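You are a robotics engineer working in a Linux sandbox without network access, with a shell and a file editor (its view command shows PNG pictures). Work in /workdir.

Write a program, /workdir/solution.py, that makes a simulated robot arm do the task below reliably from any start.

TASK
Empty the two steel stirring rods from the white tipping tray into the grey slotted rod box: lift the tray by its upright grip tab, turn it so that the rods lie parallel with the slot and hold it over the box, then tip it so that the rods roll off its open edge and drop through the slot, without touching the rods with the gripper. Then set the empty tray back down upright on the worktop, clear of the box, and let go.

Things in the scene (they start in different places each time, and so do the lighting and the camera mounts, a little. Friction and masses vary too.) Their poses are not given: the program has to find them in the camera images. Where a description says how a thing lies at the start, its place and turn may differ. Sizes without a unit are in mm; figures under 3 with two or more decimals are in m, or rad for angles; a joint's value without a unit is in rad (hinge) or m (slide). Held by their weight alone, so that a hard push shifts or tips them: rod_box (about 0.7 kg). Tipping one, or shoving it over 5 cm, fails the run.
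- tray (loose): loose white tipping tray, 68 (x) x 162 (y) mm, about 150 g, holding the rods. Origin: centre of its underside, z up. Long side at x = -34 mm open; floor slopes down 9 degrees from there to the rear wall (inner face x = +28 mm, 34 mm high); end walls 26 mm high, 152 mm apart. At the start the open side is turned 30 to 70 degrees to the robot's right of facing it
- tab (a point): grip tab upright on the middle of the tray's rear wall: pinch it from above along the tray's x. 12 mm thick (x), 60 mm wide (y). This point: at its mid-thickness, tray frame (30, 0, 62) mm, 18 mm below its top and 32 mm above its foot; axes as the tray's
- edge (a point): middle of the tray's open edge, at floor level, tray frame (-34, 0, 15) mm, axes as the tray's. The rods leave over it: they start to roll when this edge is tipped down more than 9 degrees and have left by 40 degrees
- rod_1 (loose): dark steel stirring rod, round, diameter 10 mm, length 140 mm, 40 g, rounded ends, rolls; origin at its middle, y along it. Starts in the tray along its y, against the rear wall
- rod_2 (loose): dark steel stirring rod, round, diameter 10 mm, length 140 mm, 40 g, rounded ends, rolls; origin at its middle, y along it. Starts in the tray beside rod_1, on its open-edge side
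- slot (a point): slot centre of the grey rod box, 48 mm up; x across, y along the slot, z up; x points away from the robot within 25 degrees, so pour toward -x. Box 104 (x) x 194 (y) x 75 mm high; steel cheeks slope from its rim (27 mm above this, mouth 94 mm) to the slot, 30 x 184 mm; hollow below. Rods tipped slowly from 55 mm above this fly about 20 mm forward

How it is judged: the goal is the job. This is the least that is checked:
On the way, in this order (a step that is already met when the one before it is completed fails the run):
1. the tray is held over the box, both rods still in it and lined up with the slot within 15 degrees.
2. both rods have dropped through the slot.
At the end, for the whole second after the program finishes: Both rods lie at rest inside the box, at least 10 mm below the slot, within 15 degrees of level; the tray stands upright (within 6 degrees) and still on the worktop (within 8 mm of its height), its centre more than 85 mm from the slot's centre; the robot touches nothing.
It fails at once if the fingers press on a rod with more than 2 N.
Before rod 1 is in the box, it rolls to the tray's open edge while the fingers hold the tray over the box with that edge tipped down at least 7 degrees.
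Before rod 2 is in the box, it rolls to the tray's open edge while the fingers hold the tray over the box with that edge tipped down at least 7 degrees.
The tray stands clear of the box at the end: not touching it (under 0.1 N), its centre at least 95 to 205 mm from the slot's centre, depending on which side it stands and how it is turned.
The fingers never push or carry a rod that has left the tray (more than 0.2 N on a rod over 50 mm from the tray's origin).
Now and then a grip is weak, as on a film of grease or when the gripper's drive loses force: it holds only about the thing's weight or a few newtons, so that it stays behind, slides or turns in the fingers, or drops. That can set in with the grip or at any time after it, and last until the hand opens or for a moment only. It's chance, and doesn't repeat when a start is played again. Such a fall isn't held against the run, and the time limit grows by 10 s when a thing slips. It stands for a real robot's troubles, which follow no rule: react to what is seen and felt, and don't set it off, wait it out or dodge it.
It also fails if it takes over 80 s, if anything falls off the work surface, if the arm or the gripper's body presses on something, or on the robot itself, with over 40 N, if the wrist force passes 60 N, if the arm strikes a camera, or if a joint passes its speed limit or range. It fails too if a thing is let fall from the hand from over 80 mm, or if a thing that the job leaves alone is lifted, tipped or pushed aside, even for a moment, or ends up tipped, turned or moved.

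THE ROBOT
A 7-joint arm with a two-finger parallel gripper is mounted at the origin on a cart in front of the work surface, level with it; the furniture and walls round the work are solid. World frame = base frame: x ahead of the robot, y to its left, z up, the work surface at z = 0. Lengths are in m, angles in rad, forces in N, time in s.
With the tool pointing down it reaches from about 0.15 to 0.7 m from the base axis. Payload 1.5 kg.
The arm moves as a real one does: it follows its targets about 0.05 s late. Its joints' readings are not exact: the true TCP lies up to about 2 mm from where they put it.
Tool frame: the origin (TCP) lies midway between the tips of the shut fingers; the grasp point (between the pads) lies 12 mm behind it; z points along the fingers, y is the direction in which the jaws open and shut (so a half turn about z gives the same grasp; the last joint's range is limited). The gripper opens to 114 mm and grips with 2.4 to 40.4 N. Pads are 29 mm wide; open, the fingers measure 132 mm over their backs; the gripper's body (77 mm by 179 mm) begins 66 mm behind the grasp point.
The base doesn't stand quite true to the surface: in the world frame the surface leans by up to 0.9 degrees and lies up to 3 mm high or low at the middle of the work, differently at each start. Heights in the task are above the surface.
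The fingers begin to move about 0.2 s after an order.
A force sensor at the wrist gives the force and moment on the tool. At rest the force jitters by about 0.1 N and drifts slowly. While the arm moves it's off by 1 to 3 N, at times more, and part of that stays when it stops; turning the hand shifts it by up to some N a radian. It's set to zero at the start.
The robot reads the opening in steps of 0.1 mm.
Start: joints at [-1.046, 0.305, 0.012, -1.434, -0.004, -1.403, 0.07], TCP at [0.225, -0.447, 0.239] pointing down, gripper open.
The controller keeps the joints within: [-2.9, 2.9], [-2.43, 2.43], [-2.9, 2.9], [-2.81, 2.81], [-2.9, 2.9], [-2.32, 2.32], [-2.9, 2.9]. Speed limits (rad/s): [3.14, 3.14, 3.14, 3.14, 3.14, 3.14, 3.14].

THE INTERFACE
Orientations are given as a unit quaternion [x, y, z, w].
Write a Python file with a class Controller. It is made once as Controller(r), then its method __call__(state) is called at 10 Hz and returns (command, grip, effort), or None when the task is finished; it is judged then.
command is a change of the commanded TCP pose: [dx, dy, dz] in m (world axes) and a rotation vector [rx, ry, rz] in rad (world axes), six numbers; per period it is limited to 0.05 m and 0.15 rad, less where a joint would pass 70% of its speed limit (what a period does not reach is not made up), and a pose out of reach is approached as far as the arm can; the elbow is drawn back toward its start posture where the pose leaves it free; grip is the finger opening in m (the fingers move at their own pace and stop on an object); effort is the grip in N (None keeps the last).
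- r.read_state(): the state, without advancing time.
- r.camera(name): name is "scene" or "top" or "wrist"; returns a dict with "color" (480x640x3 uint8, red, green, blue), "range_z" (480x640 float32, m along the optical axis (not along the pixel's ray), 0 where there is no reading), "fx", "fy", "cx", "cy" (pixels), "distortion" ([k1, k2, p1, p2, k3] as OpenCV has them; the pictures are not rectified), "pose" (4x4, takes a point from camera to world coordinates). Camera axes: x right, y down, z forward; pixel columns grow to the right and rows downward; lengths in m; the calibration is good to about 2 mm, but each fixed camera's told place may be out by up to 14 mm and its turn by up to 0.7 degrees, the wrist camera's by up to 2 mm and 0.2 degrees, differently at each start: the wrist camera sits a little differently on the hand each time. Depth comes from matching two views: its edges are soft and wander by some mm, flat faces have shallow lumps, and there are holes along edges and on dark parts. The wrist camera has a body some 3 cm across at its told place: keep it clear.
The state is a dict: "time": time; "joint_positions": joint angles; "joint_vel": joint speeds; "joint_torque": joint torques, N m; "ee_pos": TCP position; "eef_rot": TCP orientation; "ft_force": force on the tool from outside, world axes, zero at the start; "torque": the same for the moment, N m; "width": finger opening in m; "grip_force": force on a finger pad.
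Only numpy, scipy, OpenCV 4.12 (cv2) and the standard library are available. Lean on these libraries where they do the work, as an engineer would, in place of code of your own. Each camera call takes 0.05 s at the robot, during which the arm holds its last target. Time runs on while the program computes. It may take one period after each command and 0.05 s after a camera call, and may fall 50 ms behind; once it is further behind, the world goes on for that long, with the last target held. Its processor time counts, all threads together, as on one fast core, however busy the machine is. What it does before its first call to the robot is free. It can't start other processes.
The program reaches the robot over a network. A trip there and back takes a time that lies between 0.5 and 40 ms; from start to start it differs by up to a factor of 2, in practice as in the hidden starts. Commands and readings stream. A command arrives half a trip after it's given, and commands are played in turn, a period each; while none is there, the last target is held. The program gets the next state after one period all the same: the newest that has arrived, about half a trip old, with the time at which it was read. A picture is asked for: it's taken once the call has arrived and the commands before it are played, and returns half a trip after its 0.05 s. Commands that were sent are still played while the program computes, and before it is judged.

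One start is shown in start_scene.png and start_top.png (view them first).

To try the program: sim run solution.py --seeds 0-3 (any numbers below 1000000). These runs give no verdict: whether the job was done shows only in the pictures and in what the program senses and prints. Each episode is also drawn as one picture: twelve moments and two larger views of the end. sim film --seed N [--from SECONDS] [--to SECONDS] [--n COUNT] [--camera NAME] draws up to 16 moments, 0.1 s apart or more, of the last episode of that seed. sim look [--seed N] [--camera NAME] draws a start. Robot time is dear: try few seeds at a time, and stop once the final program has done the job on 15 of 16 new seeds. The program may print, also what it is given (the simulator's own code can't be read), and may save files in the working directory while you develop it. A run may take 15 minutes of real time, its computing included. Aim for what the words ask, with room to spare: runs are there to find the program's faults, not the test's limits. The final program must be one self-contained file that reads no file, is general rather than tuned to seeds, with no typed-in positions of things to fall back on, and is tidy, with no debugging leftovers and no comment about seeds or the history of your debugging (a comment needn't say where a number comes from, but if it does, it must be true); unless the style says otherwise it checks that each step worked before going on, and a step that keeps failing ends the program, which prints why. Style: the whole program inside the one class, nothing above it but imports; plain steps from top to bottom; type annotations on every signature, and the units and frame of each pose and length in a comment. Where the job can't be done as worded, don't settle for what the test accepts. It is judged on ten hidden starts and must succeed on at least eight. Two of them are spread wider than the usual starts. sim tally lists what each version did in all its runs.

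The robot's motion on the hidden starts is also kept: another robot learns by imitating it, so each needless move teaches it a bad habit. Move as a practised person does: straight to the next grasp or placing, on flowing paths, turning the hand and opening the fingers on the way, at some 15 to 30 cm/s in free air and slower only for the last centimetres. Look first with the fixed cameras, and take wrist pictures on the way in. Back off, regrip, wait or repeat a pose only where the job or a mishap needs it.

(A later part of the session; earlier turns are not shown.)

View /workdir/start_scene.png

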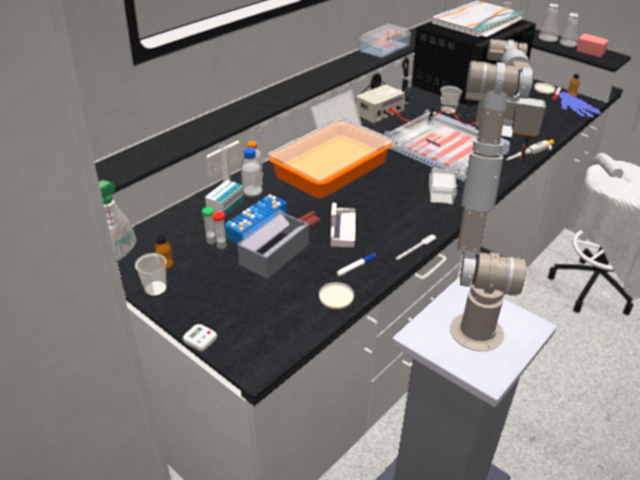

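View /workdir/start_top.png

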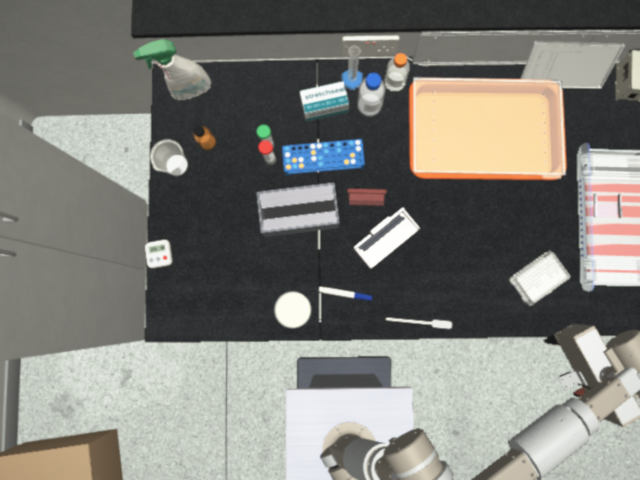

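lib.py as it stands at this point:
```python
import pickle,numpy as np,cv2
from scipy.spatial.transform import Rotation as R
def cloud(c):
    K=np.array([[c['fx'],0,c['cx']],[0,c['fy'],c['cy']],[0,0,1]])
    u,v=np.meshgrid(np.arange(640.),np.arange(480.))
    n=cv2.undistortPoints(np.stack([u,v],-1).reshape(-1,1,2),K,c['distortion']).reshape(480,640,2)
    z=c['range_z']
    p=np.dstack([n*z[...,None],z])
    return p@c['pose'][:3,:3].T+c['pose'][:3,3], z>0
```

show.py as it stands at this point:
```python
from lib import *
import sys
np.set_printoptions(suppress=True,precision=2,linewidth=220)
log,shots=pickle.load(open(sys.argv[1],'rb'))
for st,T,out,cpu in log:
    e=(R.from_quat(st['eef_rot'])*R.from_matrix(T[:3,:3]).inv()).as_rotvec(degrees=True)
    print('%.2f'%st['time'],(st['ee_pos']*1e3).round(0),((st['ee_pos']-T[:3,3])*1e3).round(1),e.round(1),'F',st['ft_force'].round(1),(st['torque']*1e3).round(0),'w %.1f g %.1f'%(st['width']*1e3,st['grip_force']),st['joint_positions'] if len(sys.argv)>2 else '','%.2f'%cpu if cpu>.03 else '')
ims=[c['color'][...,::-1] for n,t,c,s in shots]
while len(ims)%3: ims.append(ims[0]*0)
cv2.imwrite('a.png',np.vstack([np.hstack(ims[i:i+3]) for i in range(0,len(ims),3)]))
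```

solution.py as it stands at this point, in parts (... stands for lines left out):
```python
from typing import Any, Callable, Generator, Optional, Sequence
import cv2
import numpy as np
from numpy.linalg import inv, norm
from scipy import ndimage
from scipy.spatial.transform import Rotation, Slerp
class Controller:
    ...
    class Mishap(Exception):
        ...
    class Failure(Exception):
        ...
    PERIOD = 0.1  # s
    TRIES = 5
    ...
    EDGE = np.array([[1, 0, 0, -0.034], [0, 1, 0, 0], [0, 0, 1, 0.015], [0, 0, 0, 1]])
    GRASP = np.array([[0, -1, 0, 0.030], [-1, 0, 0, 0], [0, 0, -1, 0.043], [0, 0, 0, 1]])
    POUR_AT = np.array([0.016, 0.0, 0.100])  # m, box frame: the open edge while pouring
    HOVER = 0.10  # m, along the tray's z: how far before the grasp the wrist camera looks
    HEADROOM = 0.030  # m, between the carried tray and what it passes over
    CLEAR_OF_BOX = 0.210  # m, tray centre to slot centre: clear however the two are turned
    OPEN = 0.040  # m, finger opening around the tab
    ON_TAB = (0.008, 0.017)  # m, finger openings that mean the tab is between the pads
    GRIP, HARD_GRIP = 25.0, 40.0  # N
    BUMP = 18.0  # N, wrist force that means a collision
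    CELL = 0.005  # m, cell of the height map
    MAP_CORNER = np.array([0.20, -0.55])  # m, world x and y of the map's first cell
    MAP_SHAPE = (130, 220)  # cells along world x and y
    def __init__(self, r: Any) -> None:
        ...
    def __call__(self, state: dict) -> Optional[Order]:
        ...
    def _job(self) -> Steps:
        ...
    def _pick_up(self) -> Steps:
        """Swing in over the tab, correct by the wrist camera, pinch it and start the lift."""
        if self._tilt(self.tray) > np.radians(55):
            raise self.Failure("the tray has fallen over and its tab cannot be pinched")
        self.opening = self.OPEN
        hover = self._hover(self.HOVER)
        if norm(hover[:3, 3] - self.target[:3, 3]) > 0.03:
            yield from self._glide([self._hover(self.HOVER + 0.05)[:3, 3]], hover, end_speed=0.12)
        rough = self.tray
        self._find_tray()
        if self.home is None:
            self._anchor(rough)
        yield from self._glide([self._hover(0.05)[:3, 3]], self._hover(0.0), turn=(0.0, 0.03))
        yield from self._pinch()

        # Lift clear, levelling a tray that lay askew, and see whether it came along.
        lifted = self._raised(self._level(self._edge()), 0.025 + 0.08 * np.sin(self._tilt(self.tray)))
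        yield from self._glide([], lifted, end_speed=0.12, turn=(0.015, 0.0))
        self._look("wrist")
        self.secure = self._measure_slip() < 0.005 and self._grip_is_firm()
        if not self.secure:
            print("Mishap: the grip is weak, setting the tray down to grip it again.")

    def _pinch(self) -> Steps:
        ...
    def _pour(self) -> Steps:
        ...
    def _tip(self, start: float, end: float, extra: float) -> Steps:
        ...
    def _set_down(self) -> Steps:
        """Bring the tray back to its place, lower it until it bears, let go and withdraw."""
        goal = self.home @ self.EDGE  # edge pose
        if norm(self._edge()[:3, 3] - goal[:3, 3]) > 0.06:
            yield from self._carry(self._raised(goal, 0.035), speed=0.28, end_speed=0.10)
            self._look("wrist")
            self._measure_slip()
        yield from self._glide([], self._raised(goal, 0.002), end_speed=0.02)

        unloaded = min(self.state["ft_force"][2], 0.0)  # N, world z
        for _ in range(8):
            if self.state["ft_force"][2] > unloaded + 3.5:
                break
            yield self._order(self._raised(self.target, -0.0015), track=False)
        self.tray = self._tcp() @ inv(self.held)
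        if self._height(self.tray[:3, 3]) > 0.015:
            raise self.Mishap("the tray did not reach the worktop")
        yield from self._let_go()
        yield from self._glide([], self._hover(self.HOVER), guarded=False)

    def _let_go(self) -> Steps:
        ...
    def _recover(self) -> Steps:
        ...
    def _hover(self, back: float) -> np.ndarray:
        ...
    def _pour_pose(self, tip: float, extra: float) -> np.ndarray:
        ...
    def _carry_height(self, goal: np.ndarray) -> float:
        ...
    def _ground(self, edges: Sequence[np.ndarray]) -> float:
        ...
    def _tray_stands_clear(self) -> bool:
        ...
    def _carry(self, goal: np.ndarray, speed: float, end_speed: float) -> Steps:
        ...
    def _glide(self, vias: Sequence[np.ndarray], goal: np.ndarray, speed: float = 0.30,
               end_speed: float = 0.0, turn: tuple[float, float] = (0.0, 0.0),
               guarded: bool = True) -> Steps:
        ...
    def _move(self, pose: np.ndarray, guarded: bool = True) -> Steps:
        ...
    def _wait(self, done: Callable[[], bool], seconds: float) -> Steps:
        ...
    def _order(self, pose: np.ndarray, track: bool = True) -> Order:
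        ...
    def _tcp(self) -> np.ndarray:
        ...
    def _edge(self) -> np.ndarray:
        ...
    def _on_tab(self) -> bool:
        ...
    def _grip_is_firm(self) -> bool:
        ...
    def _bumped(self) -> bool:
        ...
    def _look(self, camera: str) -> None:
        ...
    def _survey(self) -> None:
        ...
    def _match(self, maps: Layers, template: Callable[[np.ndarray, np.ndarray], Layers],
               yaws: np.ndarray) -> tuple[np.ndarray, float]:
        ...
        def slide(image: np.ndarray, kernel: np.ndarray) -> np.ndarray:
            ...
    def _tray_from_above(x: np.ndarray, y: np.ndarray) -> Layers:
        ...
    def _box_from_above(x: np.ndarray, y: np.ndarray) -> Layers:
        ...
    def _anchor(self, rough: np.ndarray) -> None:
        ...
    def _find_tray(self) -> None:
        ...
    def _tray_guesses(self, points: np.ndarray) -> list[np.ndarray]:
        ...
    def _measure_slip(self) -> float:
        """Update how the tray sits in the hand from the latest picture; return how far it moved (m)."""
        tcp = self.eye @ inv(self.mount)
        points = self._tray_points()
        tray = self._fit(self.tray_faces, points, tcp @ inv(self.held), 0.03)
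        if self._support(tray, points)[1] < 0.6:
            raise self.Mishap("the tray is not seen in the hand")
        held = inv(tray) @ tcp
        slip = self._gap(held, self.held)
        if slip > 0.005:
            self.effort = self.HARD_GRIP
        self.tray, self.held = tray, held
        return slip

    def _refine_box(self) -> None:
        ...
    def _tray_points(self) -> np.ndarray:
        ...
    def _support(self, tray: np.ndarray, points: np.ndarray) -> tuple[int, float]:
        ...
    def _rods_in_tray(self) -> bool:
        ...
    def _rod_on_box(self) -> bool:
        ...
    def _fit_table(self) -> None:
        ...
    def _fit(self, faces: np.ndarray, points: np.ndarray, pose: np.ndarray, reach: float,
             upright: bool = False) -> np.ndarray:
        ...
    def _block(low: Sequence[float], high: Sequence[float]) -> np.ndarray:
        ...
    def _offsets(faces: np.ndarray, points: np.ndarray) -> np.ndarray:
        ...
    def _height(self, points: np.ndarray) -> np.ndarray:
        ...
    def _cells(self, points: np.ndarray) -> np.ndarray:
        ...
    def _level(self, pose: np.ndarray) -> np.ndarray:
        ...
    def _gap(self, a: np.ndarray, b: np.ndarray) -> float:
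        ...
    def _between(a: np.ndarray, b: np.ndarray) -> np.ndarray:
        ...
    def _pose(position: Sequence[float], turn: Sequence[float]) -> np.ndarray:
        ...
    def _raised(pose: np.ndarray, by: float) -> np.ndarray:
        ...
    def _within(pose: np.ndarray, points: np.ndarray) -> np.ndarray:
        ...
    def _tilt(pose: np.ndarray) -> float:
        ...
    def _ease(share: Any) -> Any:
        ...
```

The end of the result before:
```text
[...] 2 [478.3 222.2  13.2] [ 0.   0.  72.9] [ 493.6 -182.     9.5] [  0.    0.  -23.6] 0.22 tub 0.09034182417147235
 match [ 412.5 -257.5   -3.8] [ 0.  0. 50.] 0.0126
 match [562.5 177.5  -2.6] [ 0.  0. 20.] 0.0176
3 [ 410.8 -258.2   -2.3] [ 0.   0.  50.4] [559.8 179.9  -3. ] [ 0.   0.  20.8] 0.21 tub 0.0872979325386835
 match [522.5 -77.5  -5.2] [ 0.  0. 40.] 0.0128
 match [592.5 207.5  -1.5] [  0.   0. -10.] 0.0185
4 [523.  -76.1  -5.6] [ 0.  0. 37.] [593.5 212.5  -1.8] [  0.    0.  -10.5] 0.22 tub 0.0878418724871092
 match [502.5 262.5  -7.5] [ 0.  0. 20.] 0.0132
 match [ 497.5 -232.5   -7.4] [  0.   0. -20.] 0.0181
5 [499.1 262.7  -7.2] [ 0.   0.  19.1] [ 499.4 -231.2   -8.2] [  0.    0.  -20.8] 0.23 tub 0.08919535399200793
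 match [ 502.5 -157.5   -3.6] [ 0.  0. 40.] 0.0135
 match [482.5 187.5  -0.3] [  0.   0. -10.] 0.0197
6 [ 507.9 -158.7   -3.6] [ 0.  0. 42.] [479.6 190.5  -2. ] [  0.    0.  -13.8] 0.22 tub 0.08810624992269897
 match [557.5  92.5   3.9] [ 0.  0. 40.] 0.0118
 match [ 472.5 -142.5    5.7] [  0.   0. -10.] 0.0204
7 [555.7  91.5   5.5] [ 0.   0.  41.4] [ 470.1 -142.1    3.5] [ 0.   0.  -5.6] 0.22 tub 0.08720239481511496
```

```bash
cd /workdir; rm data/r_*; cat solution.py wrap.txt > dev.py; time sim run dev.py --seeds 2-5
```

```text
seed 2: ran (15.03 s, 0.24 s of it while the program computed)
  peaks (forces smoothed over 0.04 s; joint_speed as a share of its limit): {'wrist_N': 9.33, 'joint_speed': 0.26}
  printed:
     match [432.5 277.5  10. ] [ 0.  0. 40.] 0.0124
     match [ 612.5 -137.5    5. ] [  0.   0. -20.] 0.0184
    3.3 find [421.5 270.6   1.9] [ 0.2 -0.3 37.9] [1.487e+03 9.800e-01] loaded True h 0.1
    4.9 slip 1.0 [0.8 1.3 0.6] [ 0.2 -0.1  0. ] [3.453e+03 9.800e-01] g 25 z 19
    7.5 box [ 599.4 -136.4   -2. ] [  0.    0.  -19.4] moved [ 0.1  5.5 -0.8] [ 0.  0. -0.]
    7.5 slip 0.7 [0.2 1.4 0.6] [ 0.3 -0.   0.5] [3.445e+03 9.900e-01] g 25 z 102
    9.6 slip 1.5 [-1.3  1.5  0.8] [0.3 0.2 0.8] [4.152e+03 9.800e-01] g 25 z 100
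    11.8 slip 0.3 [-1.1  1.5  0.8] [0.3 0.3 0.7] [4.132e+03 9.900e-01] g 25 z 44
    13.6 find [422.1 270.    1.8] [ 0.3 -0.2 36.7] [2.065e+03 9.800e-01] loaded False h 0.0
    Done: the rods are poured and the tray is back on the worktop.
    log data/r_247366.pkl t=13.6
seed 3: ran (14.82 s, 0.26 s of it while the program computed)
  peaks (forces smoothed over 0.04 s; joint_speed as a share of its limit): {'wrist_N': 9.19, 'joint_speed': 0.46}
  printed:
     match [ 482.5 -327.5    2.1] [ 0.  0. 40.] 0.0128
     match [437.5 282.5  -0.6] [0. 0. 0.] 0.0173
    1.8 find [ 482.5 -304.6   -2.2] [ 0.  -0.9 36.4] [1.329e+03 9.600e-01] loaded True h -0.2
    3.4 slip 1.1 [ 1.4 -1.3  0.5] [-0.2 -0.4  0.3] [3.499e+03 9.800e-01] g 25 z 13
    6.7 box [ 4.364e+02  2.889e+02 -2.000e-01] [0.  0.  3.5] moved [ -4.9 -15.4  -2. ] [0.  0.  1.5]
    6.7 slip 0.9 [ 0.7 -1.   0.6] [-0.1 -0.1  0.8] [3.432e+03 9.800e-01] g 25 z 100
    8.8 slip 1.8 [-1.1 -1.5  0.9] [0.  0.1 1.7] [4.124e+03 9.800e-01] g 25 z 102
    11.6 slip 1.2 [-0.2 -1.3  0.7] [-0.1  0.2  0.9] [4.216e+03 9.900e-01] g 25 z 40
    13.4 find [ 483.3 -302.9   -2.3] [ 0.  -0.8 35.5] [2.084e+03 9.800e-01] loaded False h -0.2
    Done: the rods are poured and the tray is back on the worktop.
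    log data/r_247332.pkl t=13.4
seed 4: ran (15.23 s, 0.27 s of it while the program computed)
  peaks (forces smoothed over 0.04 s; joint_speed as a share of its limit): {'wrist_N': 5.99, 'joint_speed': 0.28}
  printed:
     match [502.5 262.5  -7.5] [ 0.  0. 20.] 0.0132
     match [ 497.5 -232.5   -7.4] [  0.   0. -20.] 0.0181
    3.4 find [506.3 253.5   1.4] [ 0.1  0.5 21.3] [1.729e+03 9.700e-01] loaded True h 0.0
    5.0 slip 1.7 [ 0.3 -0.6  1.2] [ 0.1 -0.2  1.1] [3.468e+03 9.800e-01] g 25 z 18
    7.6 box [ 511.6 -232.9    3.1] [  0.    0.  -18.8] moved [2.  8.8 0. ] [0. 0. 2.]
    7.6 slip 0.3 [ 0.4 -0.7  1.1] [ 0.1 -0.   1. ] [3.377e+03 9.700e-01] g 25 z 100
    9.7 slip 0.8 [-0.5 -0.8  1.2] [0.1 0.  0.8] [4.094e+03 9.800e-01] g 25 z 105
    12.1 slip 0.9 [ 0.5 -0.8  1. ] [ 0.  -0.1  0.6] [4.097e+03 9.800e-01] g 25 z 43
    13.8 find [506.  253.2   1.5] [ 0.   0.8 21.2] [2.137e+03 9.800e-01] loaded False h 0.1
    Done: the rods are poured and the tray is back on the worktop.
    log data/r_245324.pkl t=13.8
seed 5: ran (13.13 s, 0.28 s of it while the program computed)
  peaks (forces smoothed over 0.04 s; joint_speed as a share of its limit): {'wrist_N': 6.18, 'joint_speed': 0.54}
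  printed:
     match [522.5 -77.5  -5.2] [ 0.  0. 40.] 0.0128
     match [592.5 207.5  -1.5] [  0.   0. -10.] 0.0185
    2.4 find [520.8 -74.2  -2.3] [ 0.8 -0.4 35.9] [1.51e+03 9.60e-01] loaded True h -0.1
    4.0 slip 3.1 [0.1 0.2 1.9] [-0.2 -0.1  0.5] [3.424e+03 9.900e-01] g 25 z 16
    6.0 box [588.2 207.2   1.3] [  0.    0.  -10.7] moved [-1.8 -7.6  0.1] [ 0.   0.  -0.1]
    6.0 slip 0.6 [0.6 0.1 1.7] [-0.2 -0.1  0.4] [3.367e+03 9.800e-01] g 25 z 100
    8.1 slip 1.5 [-0.8  0.2  1.9] [-0.1  0.1  1.2] [4.065e+03 9.800e-01] g 25 z 104
    9.9 slip 0.5 [-1.3  0.1  2.1] [-0.   0.2  1.2] [4.021e+03 9.800e-01] g 25 z 41
    11.7 find [521.8 -72.2  -2.3] [ 0.7 -0.  34.2] [2.083e+03 9.800e-01] loaded False h -0.2
    Done: the rods are poured and the tray is back on the worktop.
    log data/r_247445.pkl t=11.7
seed 2 drawn, picture: /workdir/pics/film_15_2.png
seed 3 drawn, picture: /workdir/pics/film_15_3.png
seed 4 drawn, picture: /workdir/pics/film_15_4.png
seed 5 drawn, picture: /workdir/pics/film_15_5.png
4 run

real	0m21.203s
user	0m0.012s
sys	0m0.016s
```

```bash
cd /workdir; cat > plot.py <<'E'
from lib import *
import sys
ims=[]
for f in sys.argv[1:]:
    log,shots=pickle.load(open(f,'rb'))
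    t=np.array([l[0]['time'] for l in log]);p=np.array([l[0]['ee_pos'] for l in log]);q=R.from_quat([l[0]['eef_rot'] for l in log])
    v=np.linalg.norm(np.diff(p,axis=0),axis=1)/np.diff(t);w=(q[1:]*q[:-1].inv()).magnitude()/np.diff(t)
    im=np.full((330,1600,3),255,np.uint8);sx=1550/t[-1]
    for y in (0,.1,.2,.3): cv2.line(im,(0,int(320-y*900)),(1600,int(320-y*900)),(220,220,220))
    for k in range(int(t[-1])+1): cv2.putText(im,str(k),(int(k*sx),12),0,.4,(0,0,0))
    for tt,y,c in ((t[1:],v,(0,0,255)),(t[1:],w/4,(0,160,0)),(t,p[:,2],(255,0,0)),(t,np.array([l[0]['ft_force'][2] for l in log])/100+.05,(150,150,150))):
        cv2.polylines(im,[np.c_[tt*sx,320-y*900].astype(np.int32)],False,c,2)
    ims.append(im)
cv2.imwrite('b.png',np.vstack(ims))
E
python3 plot.py data/r_*; python3 show.py data/r_247445.pkl | sed -n '18,45p;90,120p'
```

View /workdir/b.png

View /workdir/a.png

```text
2.09 [511. -97. 186.] [-26.4 -27.7  19.5] [ 0.  -0.1 -0.5] F [ 1.1 -0.   1.6] [15. 26. -2.] w 40.0 g 0.0  
2.19 [529. -77. 175.] [-16.3 -16.8  23.5] [ 0.1 -0.4 -0.2] F [0.8 0.6 0.3] [ 44. -49.   1.] w 40.0 g 0.0  
2.29 [540. -63. 162.] [-7.1 -4.6 24.4] [ 0.1 -0.3  0.1] F [-0.1  0.2  0.9] [ 47. -45. -16.] w 40.0 g 0.0  
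2.39 [547. -57. 148.] [ 0.9  1.2 31. ] [-0.1 -0.5  0.4] F [ 0.2 -0.2  0.4] [  41. -100.   15.] w 40.0 g 0.0  
2.56 [547. -60. 131.] [ 1.2 -2.  41.3] [-0.8 -0.3  0.8] F [ 0.7 -1.1  1.6] [-32.  20.  -8.] w 40.0 g 0.0  
2.66 [547. -61. 107.] [ 1.4 -2.9 38.5] [-0.6 -0.3  0.5] F [0.1 0.4 1. ] [-13.   6.  -6.] w 40.0 g 0.0  
2.76 [545. -61.  81.] [-0.4 -3.4 28. ] [-0.2  0.   0. ] F [ 0.2 -0.6 -0.8] [-19.  30.   8.] w 40.0 g 0.0  
2.86 [544. -61.  62.] [-1.2 -3.3 18.2] [-0.1  0.2 -0.1] F [-1.  -0.3 -0.7] [-19.  46.  -5.] w 40.0 g 0.0  
2.96 [544. -60.  50.] [-1.  -2.3  8.6] [-0.1  0.2 -0.1] F [ 0.4 -0.5 -0. ] [-4. 16. -7.] w 40.0 g 0.0  
3.06 [545. -59.  43.] [-0.2 -1.9  1.7] [-0.1 -0.  -0.1] F [-0.1 -0.6 -0.4] [-29.  19. -28.] w 40.0 g 0.0  
3.16 [545. -59.  41.] [-0.6 -1.7 -0.2] [-0.   0.1 -0. ] F [-0.2 -0.7  0.2] [-23.  34. -16.] w 40.0 g 0.0  
3.26 [544. -59.  40.] [-1.2 -2.  -0.5] [-0.1  0.1 -0. ] F [-0.5 -0.3  0.5] [-45.  33.   4.] w 40.0 g 0.0  
3.36 [543. -59.  40.] [-1.9 -2.  -1. ] [-0.1  0.2 -0. ] F [-0.2 -0.1  0.2] [-34.  17.  -4.] w 33.9 g 0.0  
3.46 [543. -59.  39.] [-2.4 -2.  -1.5] [-0.   0.3 -0. ] F [-0.6 -0.4 -0.2] [-62.  15. -26.] w 23.2 g 0.0  
3.56 [543. -59.  39.] [-2.3 -1.6 -1.8] [-0.   0.2  0. ] F [ 1.2 -0.  -0.2] [ -40. -112.   -8.] w 11.9 g 1.5  
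3.66 [543. -59.  39.] [-2.6 -1.6 -5. ] [-0.   0.3  0. ] F [-0.1  0.  -0.2] [  12. -107.   -3.] w 11.9 g 25.0  
3.76 [542. -59.  40.] [ -3.5  -1.7 -13.9] [0.1 0.5 0.3] F [-0.5 -0.6 -2.6] [-30.  26.  26.] w 11.9 g 25.0  
3.86 [541. -58.  43.] [ -3.8  -1.5 -23.3] [0.9 0.6 0.2] F [ 0.2 -0.4 -4. ] [-15.  -1. -14.] w 11.9 g 25.0  
3.96 [544. -59.  56.] [ -1.5  -2.1 -26.8] [ 0.5  0.3 -0.1] F [ 0.4 -0.1 -2.6] [ 23. -29.  -8.] w 11.9 g 25.0  
4.12 [545. -56.  72.] [ -1.5  -3.3 -30.2] [ 0.   0.1 -0.1] F [-1.   0.3 -4.3] [38. 17. -2.] w 11.9 g 25.0  
4.22 [544. -56.  91.] [ -6.  -11.3 -28.3] [-0.   0.4 -0. ] F [ 0.3 -0.2 -2.7] [16. 14.  2.] w 11.9 g 25.0  
4.33 [549. -55. 111.] [ -5.8 -20.6 -20.1] [-0.3 -0.2  0.7] F [ 0.6 -1.2 -0.8] [-109.  -93.    6.] w 11.9 g 25.0  
4.42 [552. -46. 125.] [-10.5 -26.7 -13.1] [-0.3  0.   1.9] F [ 0.4 -1.  -0.9] [-79.  16.  -7.] w 11.9 g 25.0  
4.53 [557. -32. 136.] [-14.9 -30.6  -5.6] [-0.2  0.   3.8] F [-1.6 -0.9 -1.9] [-94.   9.  -0.] w 11.9 g 25.0  
4.62 [566. -14. 144.] [-16.2 -31.7   2.5] [-0.2 -0.3  5.7] F [ 1.   0.1 -1.7] [-36. -14. -17.] w 11.9 g 25.0  
4.72 [577.   6. 146.] [-16.  -30.3   4.4] [-0.1 -0.4  6.9] F [-0.1 -0.2 -1.4] [-49. -15.  -3.] w 11.9 g 25.0  
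4.83 [588.  28. 146.] [-15.4 -27.    3.8] [-0.1 -0.5  7.9] F [-1.2  0.3 -4.1] [-31.  -1.   8.] w 11.9 g 25.0  
4.92 [599.  47. 146.] [-14.4 -25.7   3.6] [-0.  -0.5  8. ] F [-0.4  0.9 -3.8] [21.  7. -3.] w 11.9 g 25.0  
9.55 [557. -41. 144.] [ 9.9 14.6 22.4] [ 0.3 -2.  -3. ] F [-0.2 -0.4 -1.9] [-33. 122.  -5.] w 11.9 g 25.0  
9.65 [554. -58. 135.] [ 7.3 -0.3 30.5] [-0.2 -1.8 -2.3] F [ 0.7 -2.5 -0. ] [-212.   23.  -16.] w 11.9 g 25.0  
9.75 [549. -62. 120.] [ 3.2 -4.6 33.4] [-0.1 -0.9 -1.2] F [ 0.3 -2.  -0.5] [-136.   29.   -5.] w 11.9 g 25.0  
9.85 [550. -57. 100.] [ 3.4  0.6 26.2] [ 0.3 -0.6 -0.4] F [ 0.1  0.3 -1.2] [ 89. -20.   1.] w 11.9 g 25.0  
9.95 [550. -53.  83.] [ 3.4  4.4 25.5] [ 0.3 -0.4 -0.2] F [-1.   0.2 -2.2] [-52.   1.  -4.] w 11.9 g 25.0  
10.11 [548. -55.  69.] [ 1.4  1.9 22.9] [ 0.2 -0.1 -0.2] F [0.4 0.2 0.5] [ 53. -11.   6.] w 11.9 g 25.0  
10.21 [548. -55.  53.] [ 1.5  1.8 12.4] [ 0.2 -0.1 -0.1] F [-0.1 -0.1 -1.6] [-23.   7.   1.] w 11.9 g 25.0  
10.31 [545. -55.  43.] [-1.5  1.7  3.8] [ 0.2  0.4 -0. ] F [-0.8  0.3 -1.9] [ -8.  49. -29.] w 11.9 g 25.0  
10.41 [547. -56.  39.] [-0.1  1.1  1.5] [ 0.1  0.2 -0. ] F [-0.2  0.3 -0.9] [-75.  25. -14.] w 11.9 g 25.0  
10.51 [547. -56.  39.] [0.3 1.  1.2] [ 0.1  0.1 -0.2] F [0.3 0.5 4.2] [-103.  124.  -59.] w 11.9 g 25.0  
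10.61 [547. -56.  39.] [0.4 1.  1.1] [ 0.1  0.1 -0.2] F [0.5 0.5 6.1] [-101.  115.  -79.] w 11.9 g 25.0  
10.71 [547. -56.  39.] [0.4 1.  1.2] [ 0.1  0.1 -0.2] F [0.7 0.4 5.9] [-123.  118.  -83.] w 11.9 g 25.1  
10.81 [547. -56.  37.] [ 0.   1.4 -0.5] [0.1 0.1 0.3] F [-0.   0.2 -0.2] [-16.  19.   8.] w 18.1 g 0.0  
10.91 [546. -56.  37.] [-0.2  1.5 -5.5] [0.2 0.2 0.1] F [-0.4 -0.3  0.2] [-23.  21. -11.] w 28.8 g 0.0  
11.01 [545. -56.  37.] [ -1.1   1.5 -18.3] [ 0.2  0.3 -0. ] F [ 0.4 -0.2  0.5] [-34. -41. -10.] w 38.0 g 0.0  
11.11 [541. -56.  41.] [ -5.7   1.6 -35.2] [ 0.2  1.1 -0.3] F [ 0.1  0.5 -1.2] [-40.  39. -10.] w 39.8 g 0.0  
11.21 [542. -57.  60.] [ -4.    1.  -40.2] [ 0.1  0.8 -0.5] F [ 0.1 -0.5 -1.4] [-51.  17. -14.] w 40.0 g 0.0  
11.31 [545. -57.  84.] [ -1.    0.6 -34.2] [ 0.1  0.3 -0.4] F [-0.2  1.3 -0.6] [-28. -12. -13.] w 40.0 g 0.0  
11.41 [546. -58. 106.] [ -0.2   0.3 -25. ] [-0.   0.1 -0.3] F [-0.  -0.1  0.6] [-13. -14. -13.] w 40.0 g 0.0  
11.51 [545. -58. 122.] [ -0.5   0.  -16.7] [-0.   0.2 -0.1] F [-0.1 -0.1  0.1] [-29.   4.  -3.] w 40.0 g 0.0  
11.61 [546. -58. 133.] [-0.1  0.3 -8.5] [-0.   0.1 -0.1] F [0.5 0.3 0.5] [-36.  13.  -4.] w 40.0 g 0.0  
11.71 [546. -57. 139.] [ 0.3  0.5 -2. ] [ 0.  0. -0.] F [-0.2 -0.6  0.6] [-16.  17.  -3.] w 40.0 g 0.0
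```

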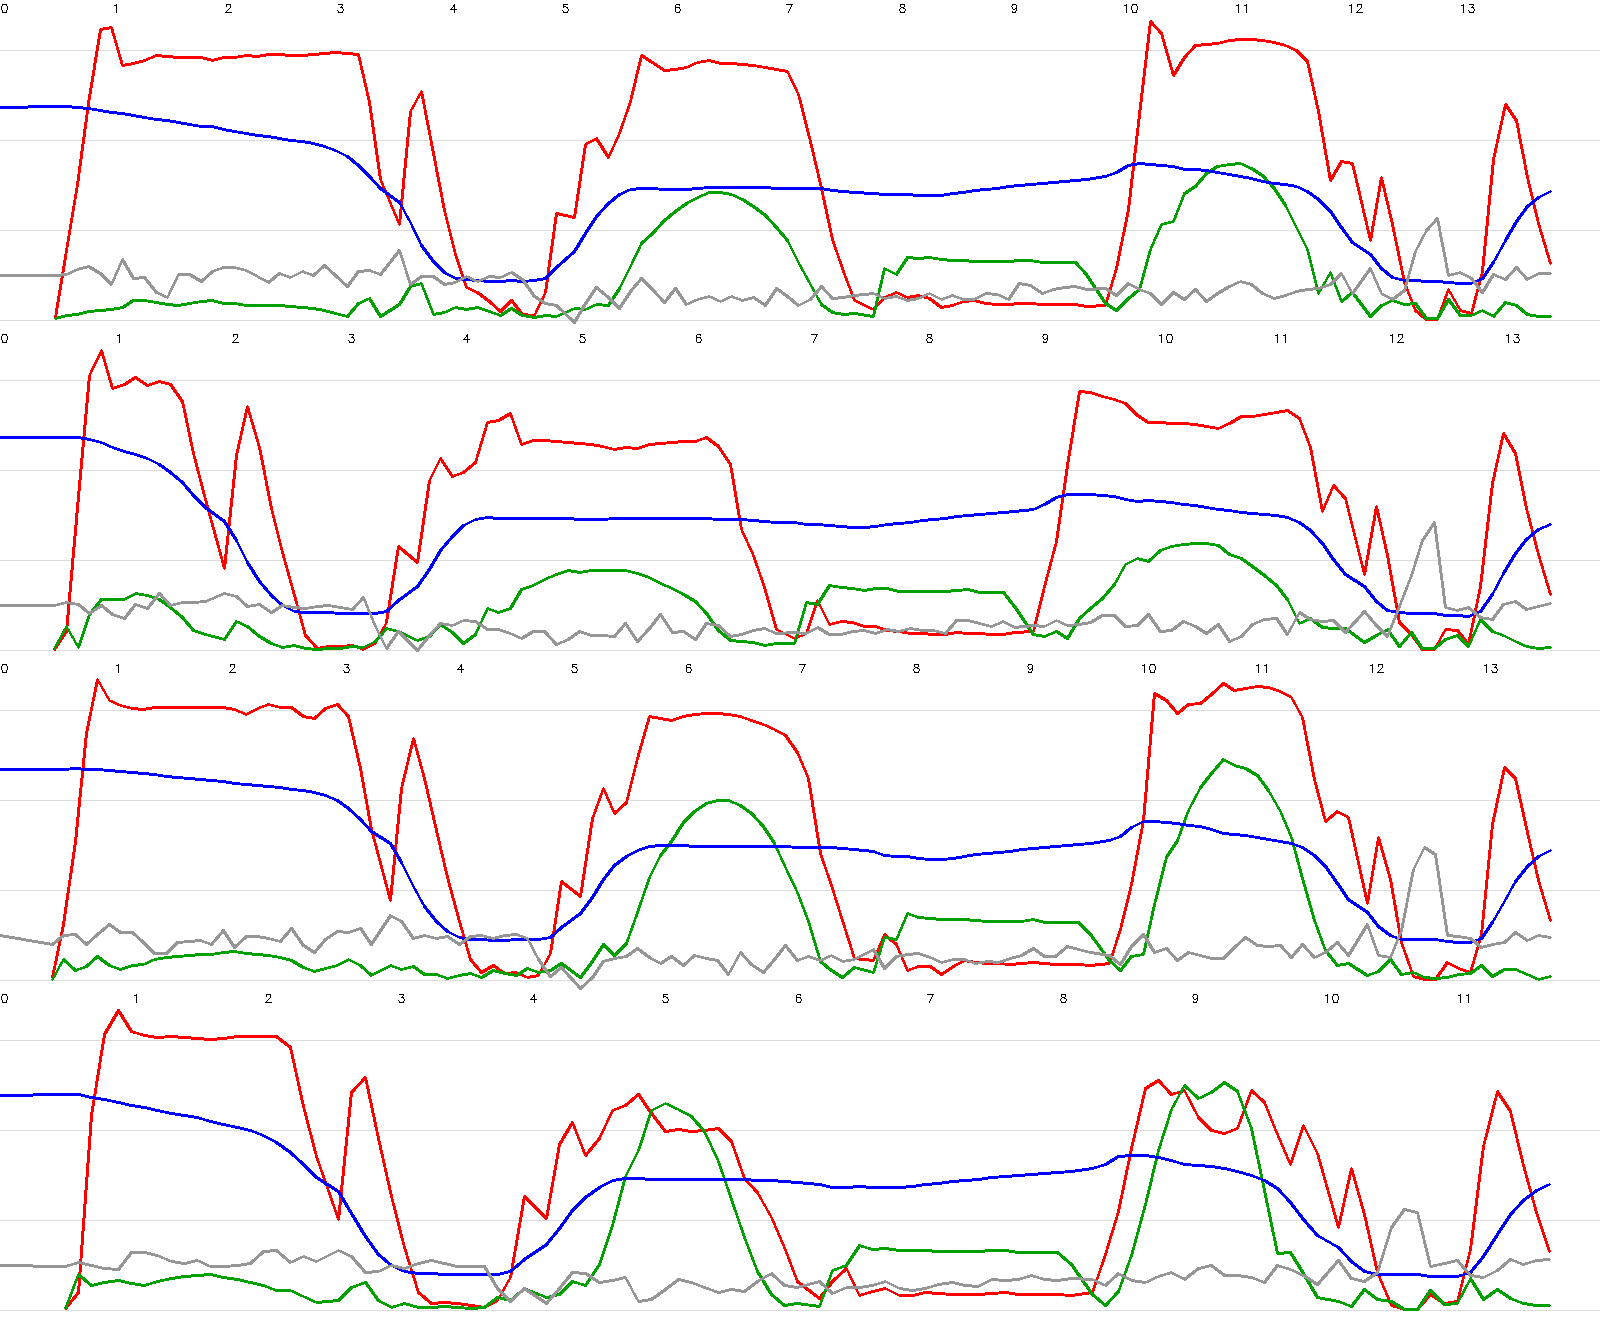

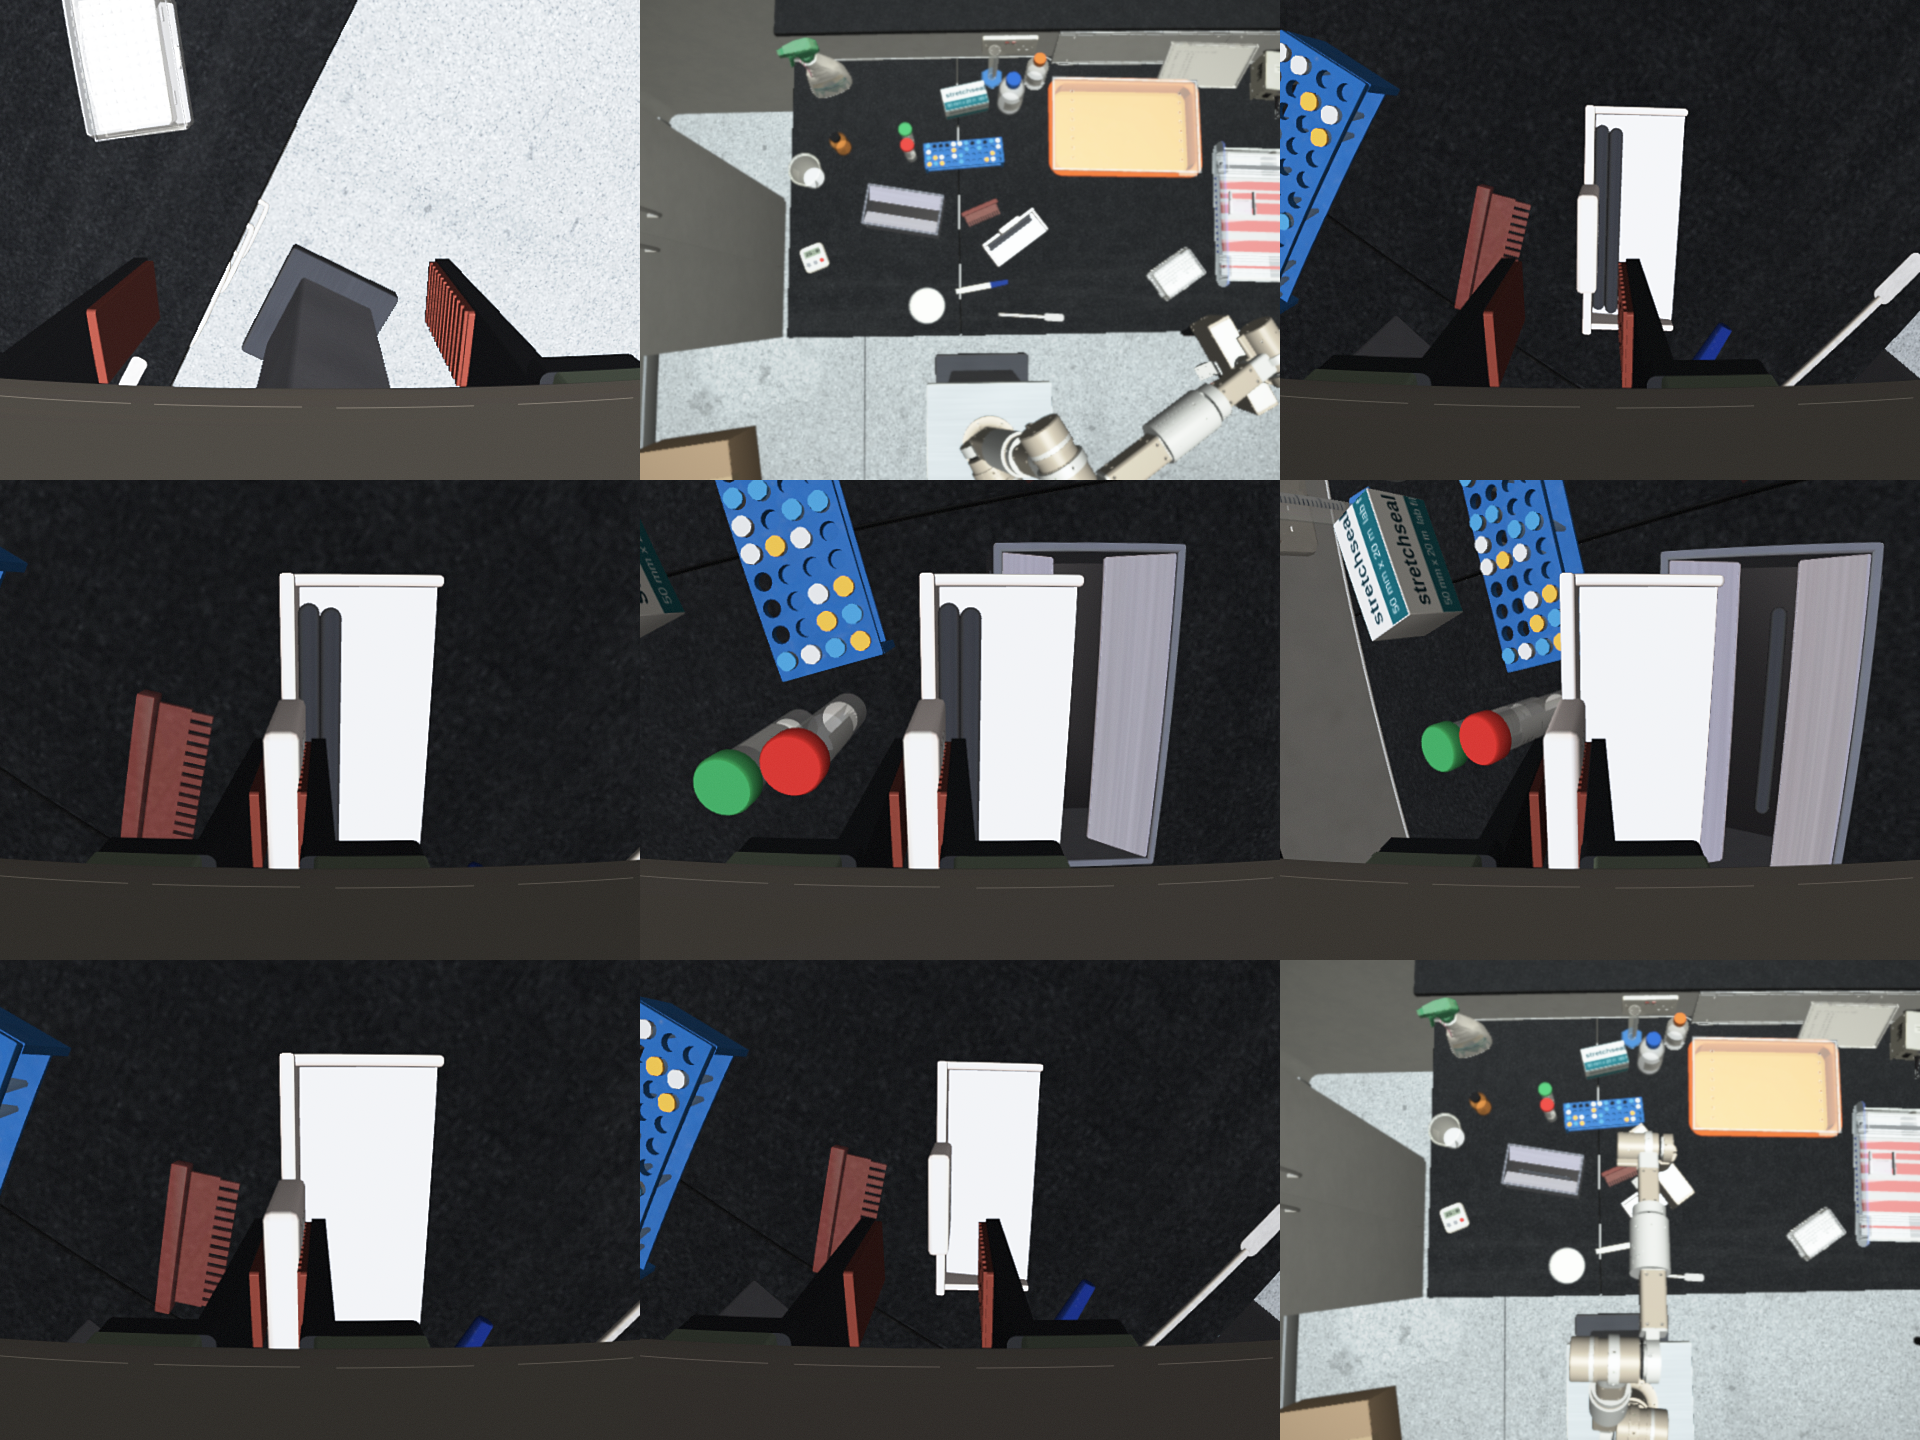

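```bash
cd /workdir; python3 - <<'E'
s=open('solution.py').read()
s=s.replace("hover, end_speed=0.12)","hover, end_speed=0.16)")
s=s.replace("self._hover(0.0), turn=(0.0, 0.03))","self._hover(0.0), speed=0.18, turn=(0.0, 0.03))")
s=s.replace("self._raised(goal, 0.002), end_speed=0.02)","self._raised(goal, 0.002), speed=0.12, end_speed=0.02)")
s=s.replace("speed=0.28, end_speed=0.10)","speed=0.27, end_speed=0.12)")
s=s.replace("""        slip = self._gap(held, self.held)
""","""        # Closing jaws square the tray up in its x and about its z, which is no slip.
        slip = float(norm(self._between(self.held, held) * (0, 1, 1, 0.05, 0.05, 0)))
""")
open('solution.py','w').write(s)
E
cat > inj.txt <<'E'

class Controller(Controller):
    _ph=''; _n=0; _left=None
    def _mark(s,p):
        s._ph=p; s._n=0
    def _pinch(s):
        yield from super()._pinch(); s._mark('lift')
    def _pour(s):
        s._mark('carry'); yield from super()._pour()
    def _tip(s,*a):
        s._mark('tip'); yield from super()._tip(*a)
    def _set_down(s):
        s._mark('back'); yield from super()._set_down()
    def _hack(s,st,out):
        s._n+=1
        ph,n,kind,dur=MODE
        if s._left is None and s._ph==ph and s._n>=n: s._left=dur; print(s._t(),'INJECT',MODE)
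        if out is not None and s._left and s.opening==0:
            s._left-=1
            return (out[0],0.0135,out[2]) if kind=='open' else (out[0],0.0,2.4)
        if s._left and s.opening>0: s._left=0
        return out
E
cat > inj.sh <<'E'
# seed mode
(cat solution.py wrap.txt inj.txt; echo "MODE=$2") > inj_$1.py; sim run inj_$1.py --seeds $1 | grep -v -e match -e '^1 run'
E
rm data/r_*; bash inj.sh 6 "('lift',1,'open',4)"; bash inj.sh 7 "('carry',9,'open',3)"; bash inj.sh 8 "('tip',17,'open',3)";  bash inj.sh 9 "('back',9,'open',3)"; bash inj.sh 10 "('carry',3,'weak',100)"
```

```text
seed 6: ran (16.58 s, 0.25 s of it while the program computed)
  peaks (forces smoothed over 0.04 s; joint_speed as a share of its limit): {'wrist_N': 8.71, 'joint_speed': 0.24}
  printed:
    2.9 find [552.5  96.7   6.5] [ 0.7  0.6 39.9] [1.502e+03 9.600e-01] loaded True h -0.4
    4.2 INJECT ('lift', 1, 'open', 4)
    4.5 slip 18.4 [  0.6   2.5 -18.3] [ 0.1  0.1 -0.4] [2.977e+03 9.700e-01] g 0 z 6
    Mishap: the grip is weak, setting the tray down to grip it again.
    6.1 find [550.7  96.6   6.4] [ 0.5  0.9 40.3] [1.559e+03 9.500e-01] loaded True h -0.5
    6.1 find [550.8  96.8   6.5] [ 0.5  0.8 40.4] [1.558e+03 9.600e-01] loaded True h -0.4
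    7.9 slip 0.6 [0.6 0.3 1. ] [ 0.1  0.  -0.1] [3.47e+03 9.80e-01] g 40 z 22
    9.6 box [ 469.2 -134.1    7. ] [ 0.  0. -6.] moved [ 2.   3.1 -0.9] [ 0.   0.  -0.4]
    9.6 slip 0.1 [1.1 0.4 1. ] [-0.  -0.  -0.5] [3.451e+03 9.900e-01] g 40 z 108
    11.6 slip 0.5 [-0.4  0.5  1.3] [-0.1  0.5 -0.2] [4.138e+03 9.800e-01] g 40 z 109
    13.3 slip 0.2 [0.2 0.3 1.1] [0.1 0.3 0.2] [4.122e+03 9.800e-01] g 40 z 51
    15.2 find [552.5  96.2   6.5] [ 0.5  0.9 39. ] [2.066e+03 9.800e-01] loaded False h -0.4
    Done: the rods are poured and the tray is back on the worktop.
    log data/r_245800.pkl t=15.2
seed 6 drawn, picture: /workdir/pics/film_16_6.png
seed 7: ran (8.4 s, 0.42 s of it while the program computed)
  peaks (forces smoothed over 0.04 s; joint_speed as a share of its limit): {'wrist_N': 4.85, 'joint_speed': 0.43}
  printed:
    2.2 find [ 502.3 -149.9   -1.1] [ 0.4 -1.1 42.6] [1.466e+03 9.600e-01] loaded True h -0.2
    3.8 slip 0.7 [ 0.7 -1.8  2.6] [-0.1  0.   1. ] [3.604e+03 9.800e-01] g 25 z 18
    4.7 INJECT ('carry', 9, 'open', 3)
    Mishap: the tray slipped out of the fingers.
    6.8 find [548.1  31.7  34.4] [ 0.2 76.  17.3] [1.143e+03 9.400e-01] loaded True h 32.6
    Stopped: the tray has fallen over and its tab cannot be pinched.
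    log data/r_247815.pkl t=6.8
seed 7 drawn, picture: /workdir/pics/film_17_7.png
seed 8: ran (19.96 s, 0.49 s of it while the program computed)
  peaks (forces smoothed over 0.04 s; joint_speed as a share of its limit): {'wrist_N': 5.97, 'joint_speed': 0.67}
  printed:
    3.2 find [544.9 202.4   1.3] [ 0.2  0.2 47.1] [1.444e+03 9.500e-01] loaded True h -0.0
    4.9 slip 1.3 [ 2.  -2.7  2.3] [-0.2  0.2 -0.3] [3.489e+03 9.800e-01] g 25 z 19
    7.2 box [ 559.5 -230.4    1.9] [ 0.   0.  12.9] moved [ 3.1  5.7 -1.4] [0.  0.  0.4]
    7.2 slip 0.2 [ 1.9 -2.8  2.2] [-0.3  0.1 -0.4] [3.441e+03 9.800e-01] g 25 z 103
    8.9 INJECT ('tip', 17, 'open', 3)
    9.3 slip 44.0 [-27.2   0.2 -17. ] [ 0.3 25.5  0. ] [3.838e+03 9.900e-01] g 0 z 76
    Mishap: the tray slipped out of the fingers.
    11.1 find [ 579.7 -222.6   57. ] [  0.1 -38.5  13.5] [1.39e+03 9.30e-01] loaded False h 54.0
    12.3 find [ 579.4 -224.4   56.5] [ -0.4 -38.6  14.3] [1.824e+03 9.800e-01] loaded False h 53.4
    14.6 slip 0.9 [ 0.2  0.1 -0.4] [0.1 0.3 0.6] [4.131e+03 9.900e-01] g 40 z 101
    16.6 slip 0.1 [-0.   0.1 -0.4] [0.  0.4 0.5] [4.099e+03 9.800e-01] g 40 z 46
    18.5 find [545.2 201.6   1.2] [ 0.4  0.5 46.4] [2.066e+03 9.800e-01] loaded False h -0.1
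    Done: the rods are poured and the tray is back on the worktop.
    log data/r_246075.pkl t=18.5
seed 8 drawn, picture: /workdir/pics/film_18_8.png
seed 9: ran (12.76 s, 0.55 s of it while the program computed)
  peaks (forces smoothed over 0.04 s; joint_speed as a share of its limit): {'wrist_N': 4.35, 'joint_speed': 0.69}
  printed:
    2.2 find [ 476.7 -155.5    2.8] [ 0.5  1.  76.7] [1.422e+03 8.400e-01] loaded True h -0.2
    4.0 slip 0.6 [ 0.7 -2.4  1.3] [-0.2 -0.1 -0.2] [3.586e+03 9.800e-01] g 25 z 22
    6.1 box [441.5 117.2   2.2] [ 0.  0. 13.] moved [ 2.4 -4.3  0.1] [ 0.   0.  -0.3]
    6.1 slip 0.2 [ 0.3 -2.4  1.3] [-0.2  0.1 -0.1] [3.561e+03 9.800e-01] g 25 z 102
    8.2 slip 0.5 [-0.5 -2.3  1.4] [-0.2  0.3  0.5] [4.283e+03 9.900e-01] g 25 z 104
    9.0 INJECT ('back', 9, 'open', 3)
    Mishap: the tray slipped out of the fingers.
    11.1 find [523.9 -52.8  34.9] [ 9.8 86.  85.4] [9.34e+02 8.70e-01] loaded True h 32.9
    Stopped: the tray has fallen over and its tab cannot be pinched.
    log data/r_245663.pkl t=11.1
seed 9 drawn, picture: /workdir/pics/film_19_9.png
seed 10: ran (13.39 s, 0.23 s of it while the program computed)
  peaks (forces smoothed over 0.04 s; joint_speed as a share of its limit): {'wrist_N': 6.06, 'joint_speed': 0.26}
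  printed:
    2.9 find [556.8  90.3   0.9] [ 0.7  0.5 40.8] [1.704e+03 9.700e-01] loaded True h -0.1
    4.5 slip 0.5 [ 2.  -2.1  2.8] [-0.2 -0.2  0.4] [3.814e+03 9.800e-01] g 25 z 20
    4.8 INJECT ('carry', 3, 'weak', 100)
    6.4 box [ 5.132e+02 -1.358e+02  5.000e-01] [  0.    0.  -16.3] moved [ 6.   4.4 -0.3] [0.  0.  2.9]
    6.4 slip 0.2 [ 2.6 -2.3  2.7] [-0.2 -0.4  0.4] [3.702e+03 9.800e-01] g 2 z 101
    8.4 slip 0.5 [-0.2 -2.4  3.1] [-0.1  0.1  1. ] [4.431e+03 9.900e-01] g 2 z 102
    10.2 slip 0.3 [ 1.8 -2.1  2.8] [-0.1 -0.1  0.4] [4.51e+03 9.80e-01] g 2 z 45
    12.0 find [556.9  89.4   0.9] [ 0.7  0.6 40.4] [2.202e+03 9.800e-01] loaded False h -0.1
    Done: the rods are poured and the tray is back on the worktop.
    log data/r_246221.pkl t=12.0
seed 10 drawn, picture: /workdir/pics/film_20_10.png
```

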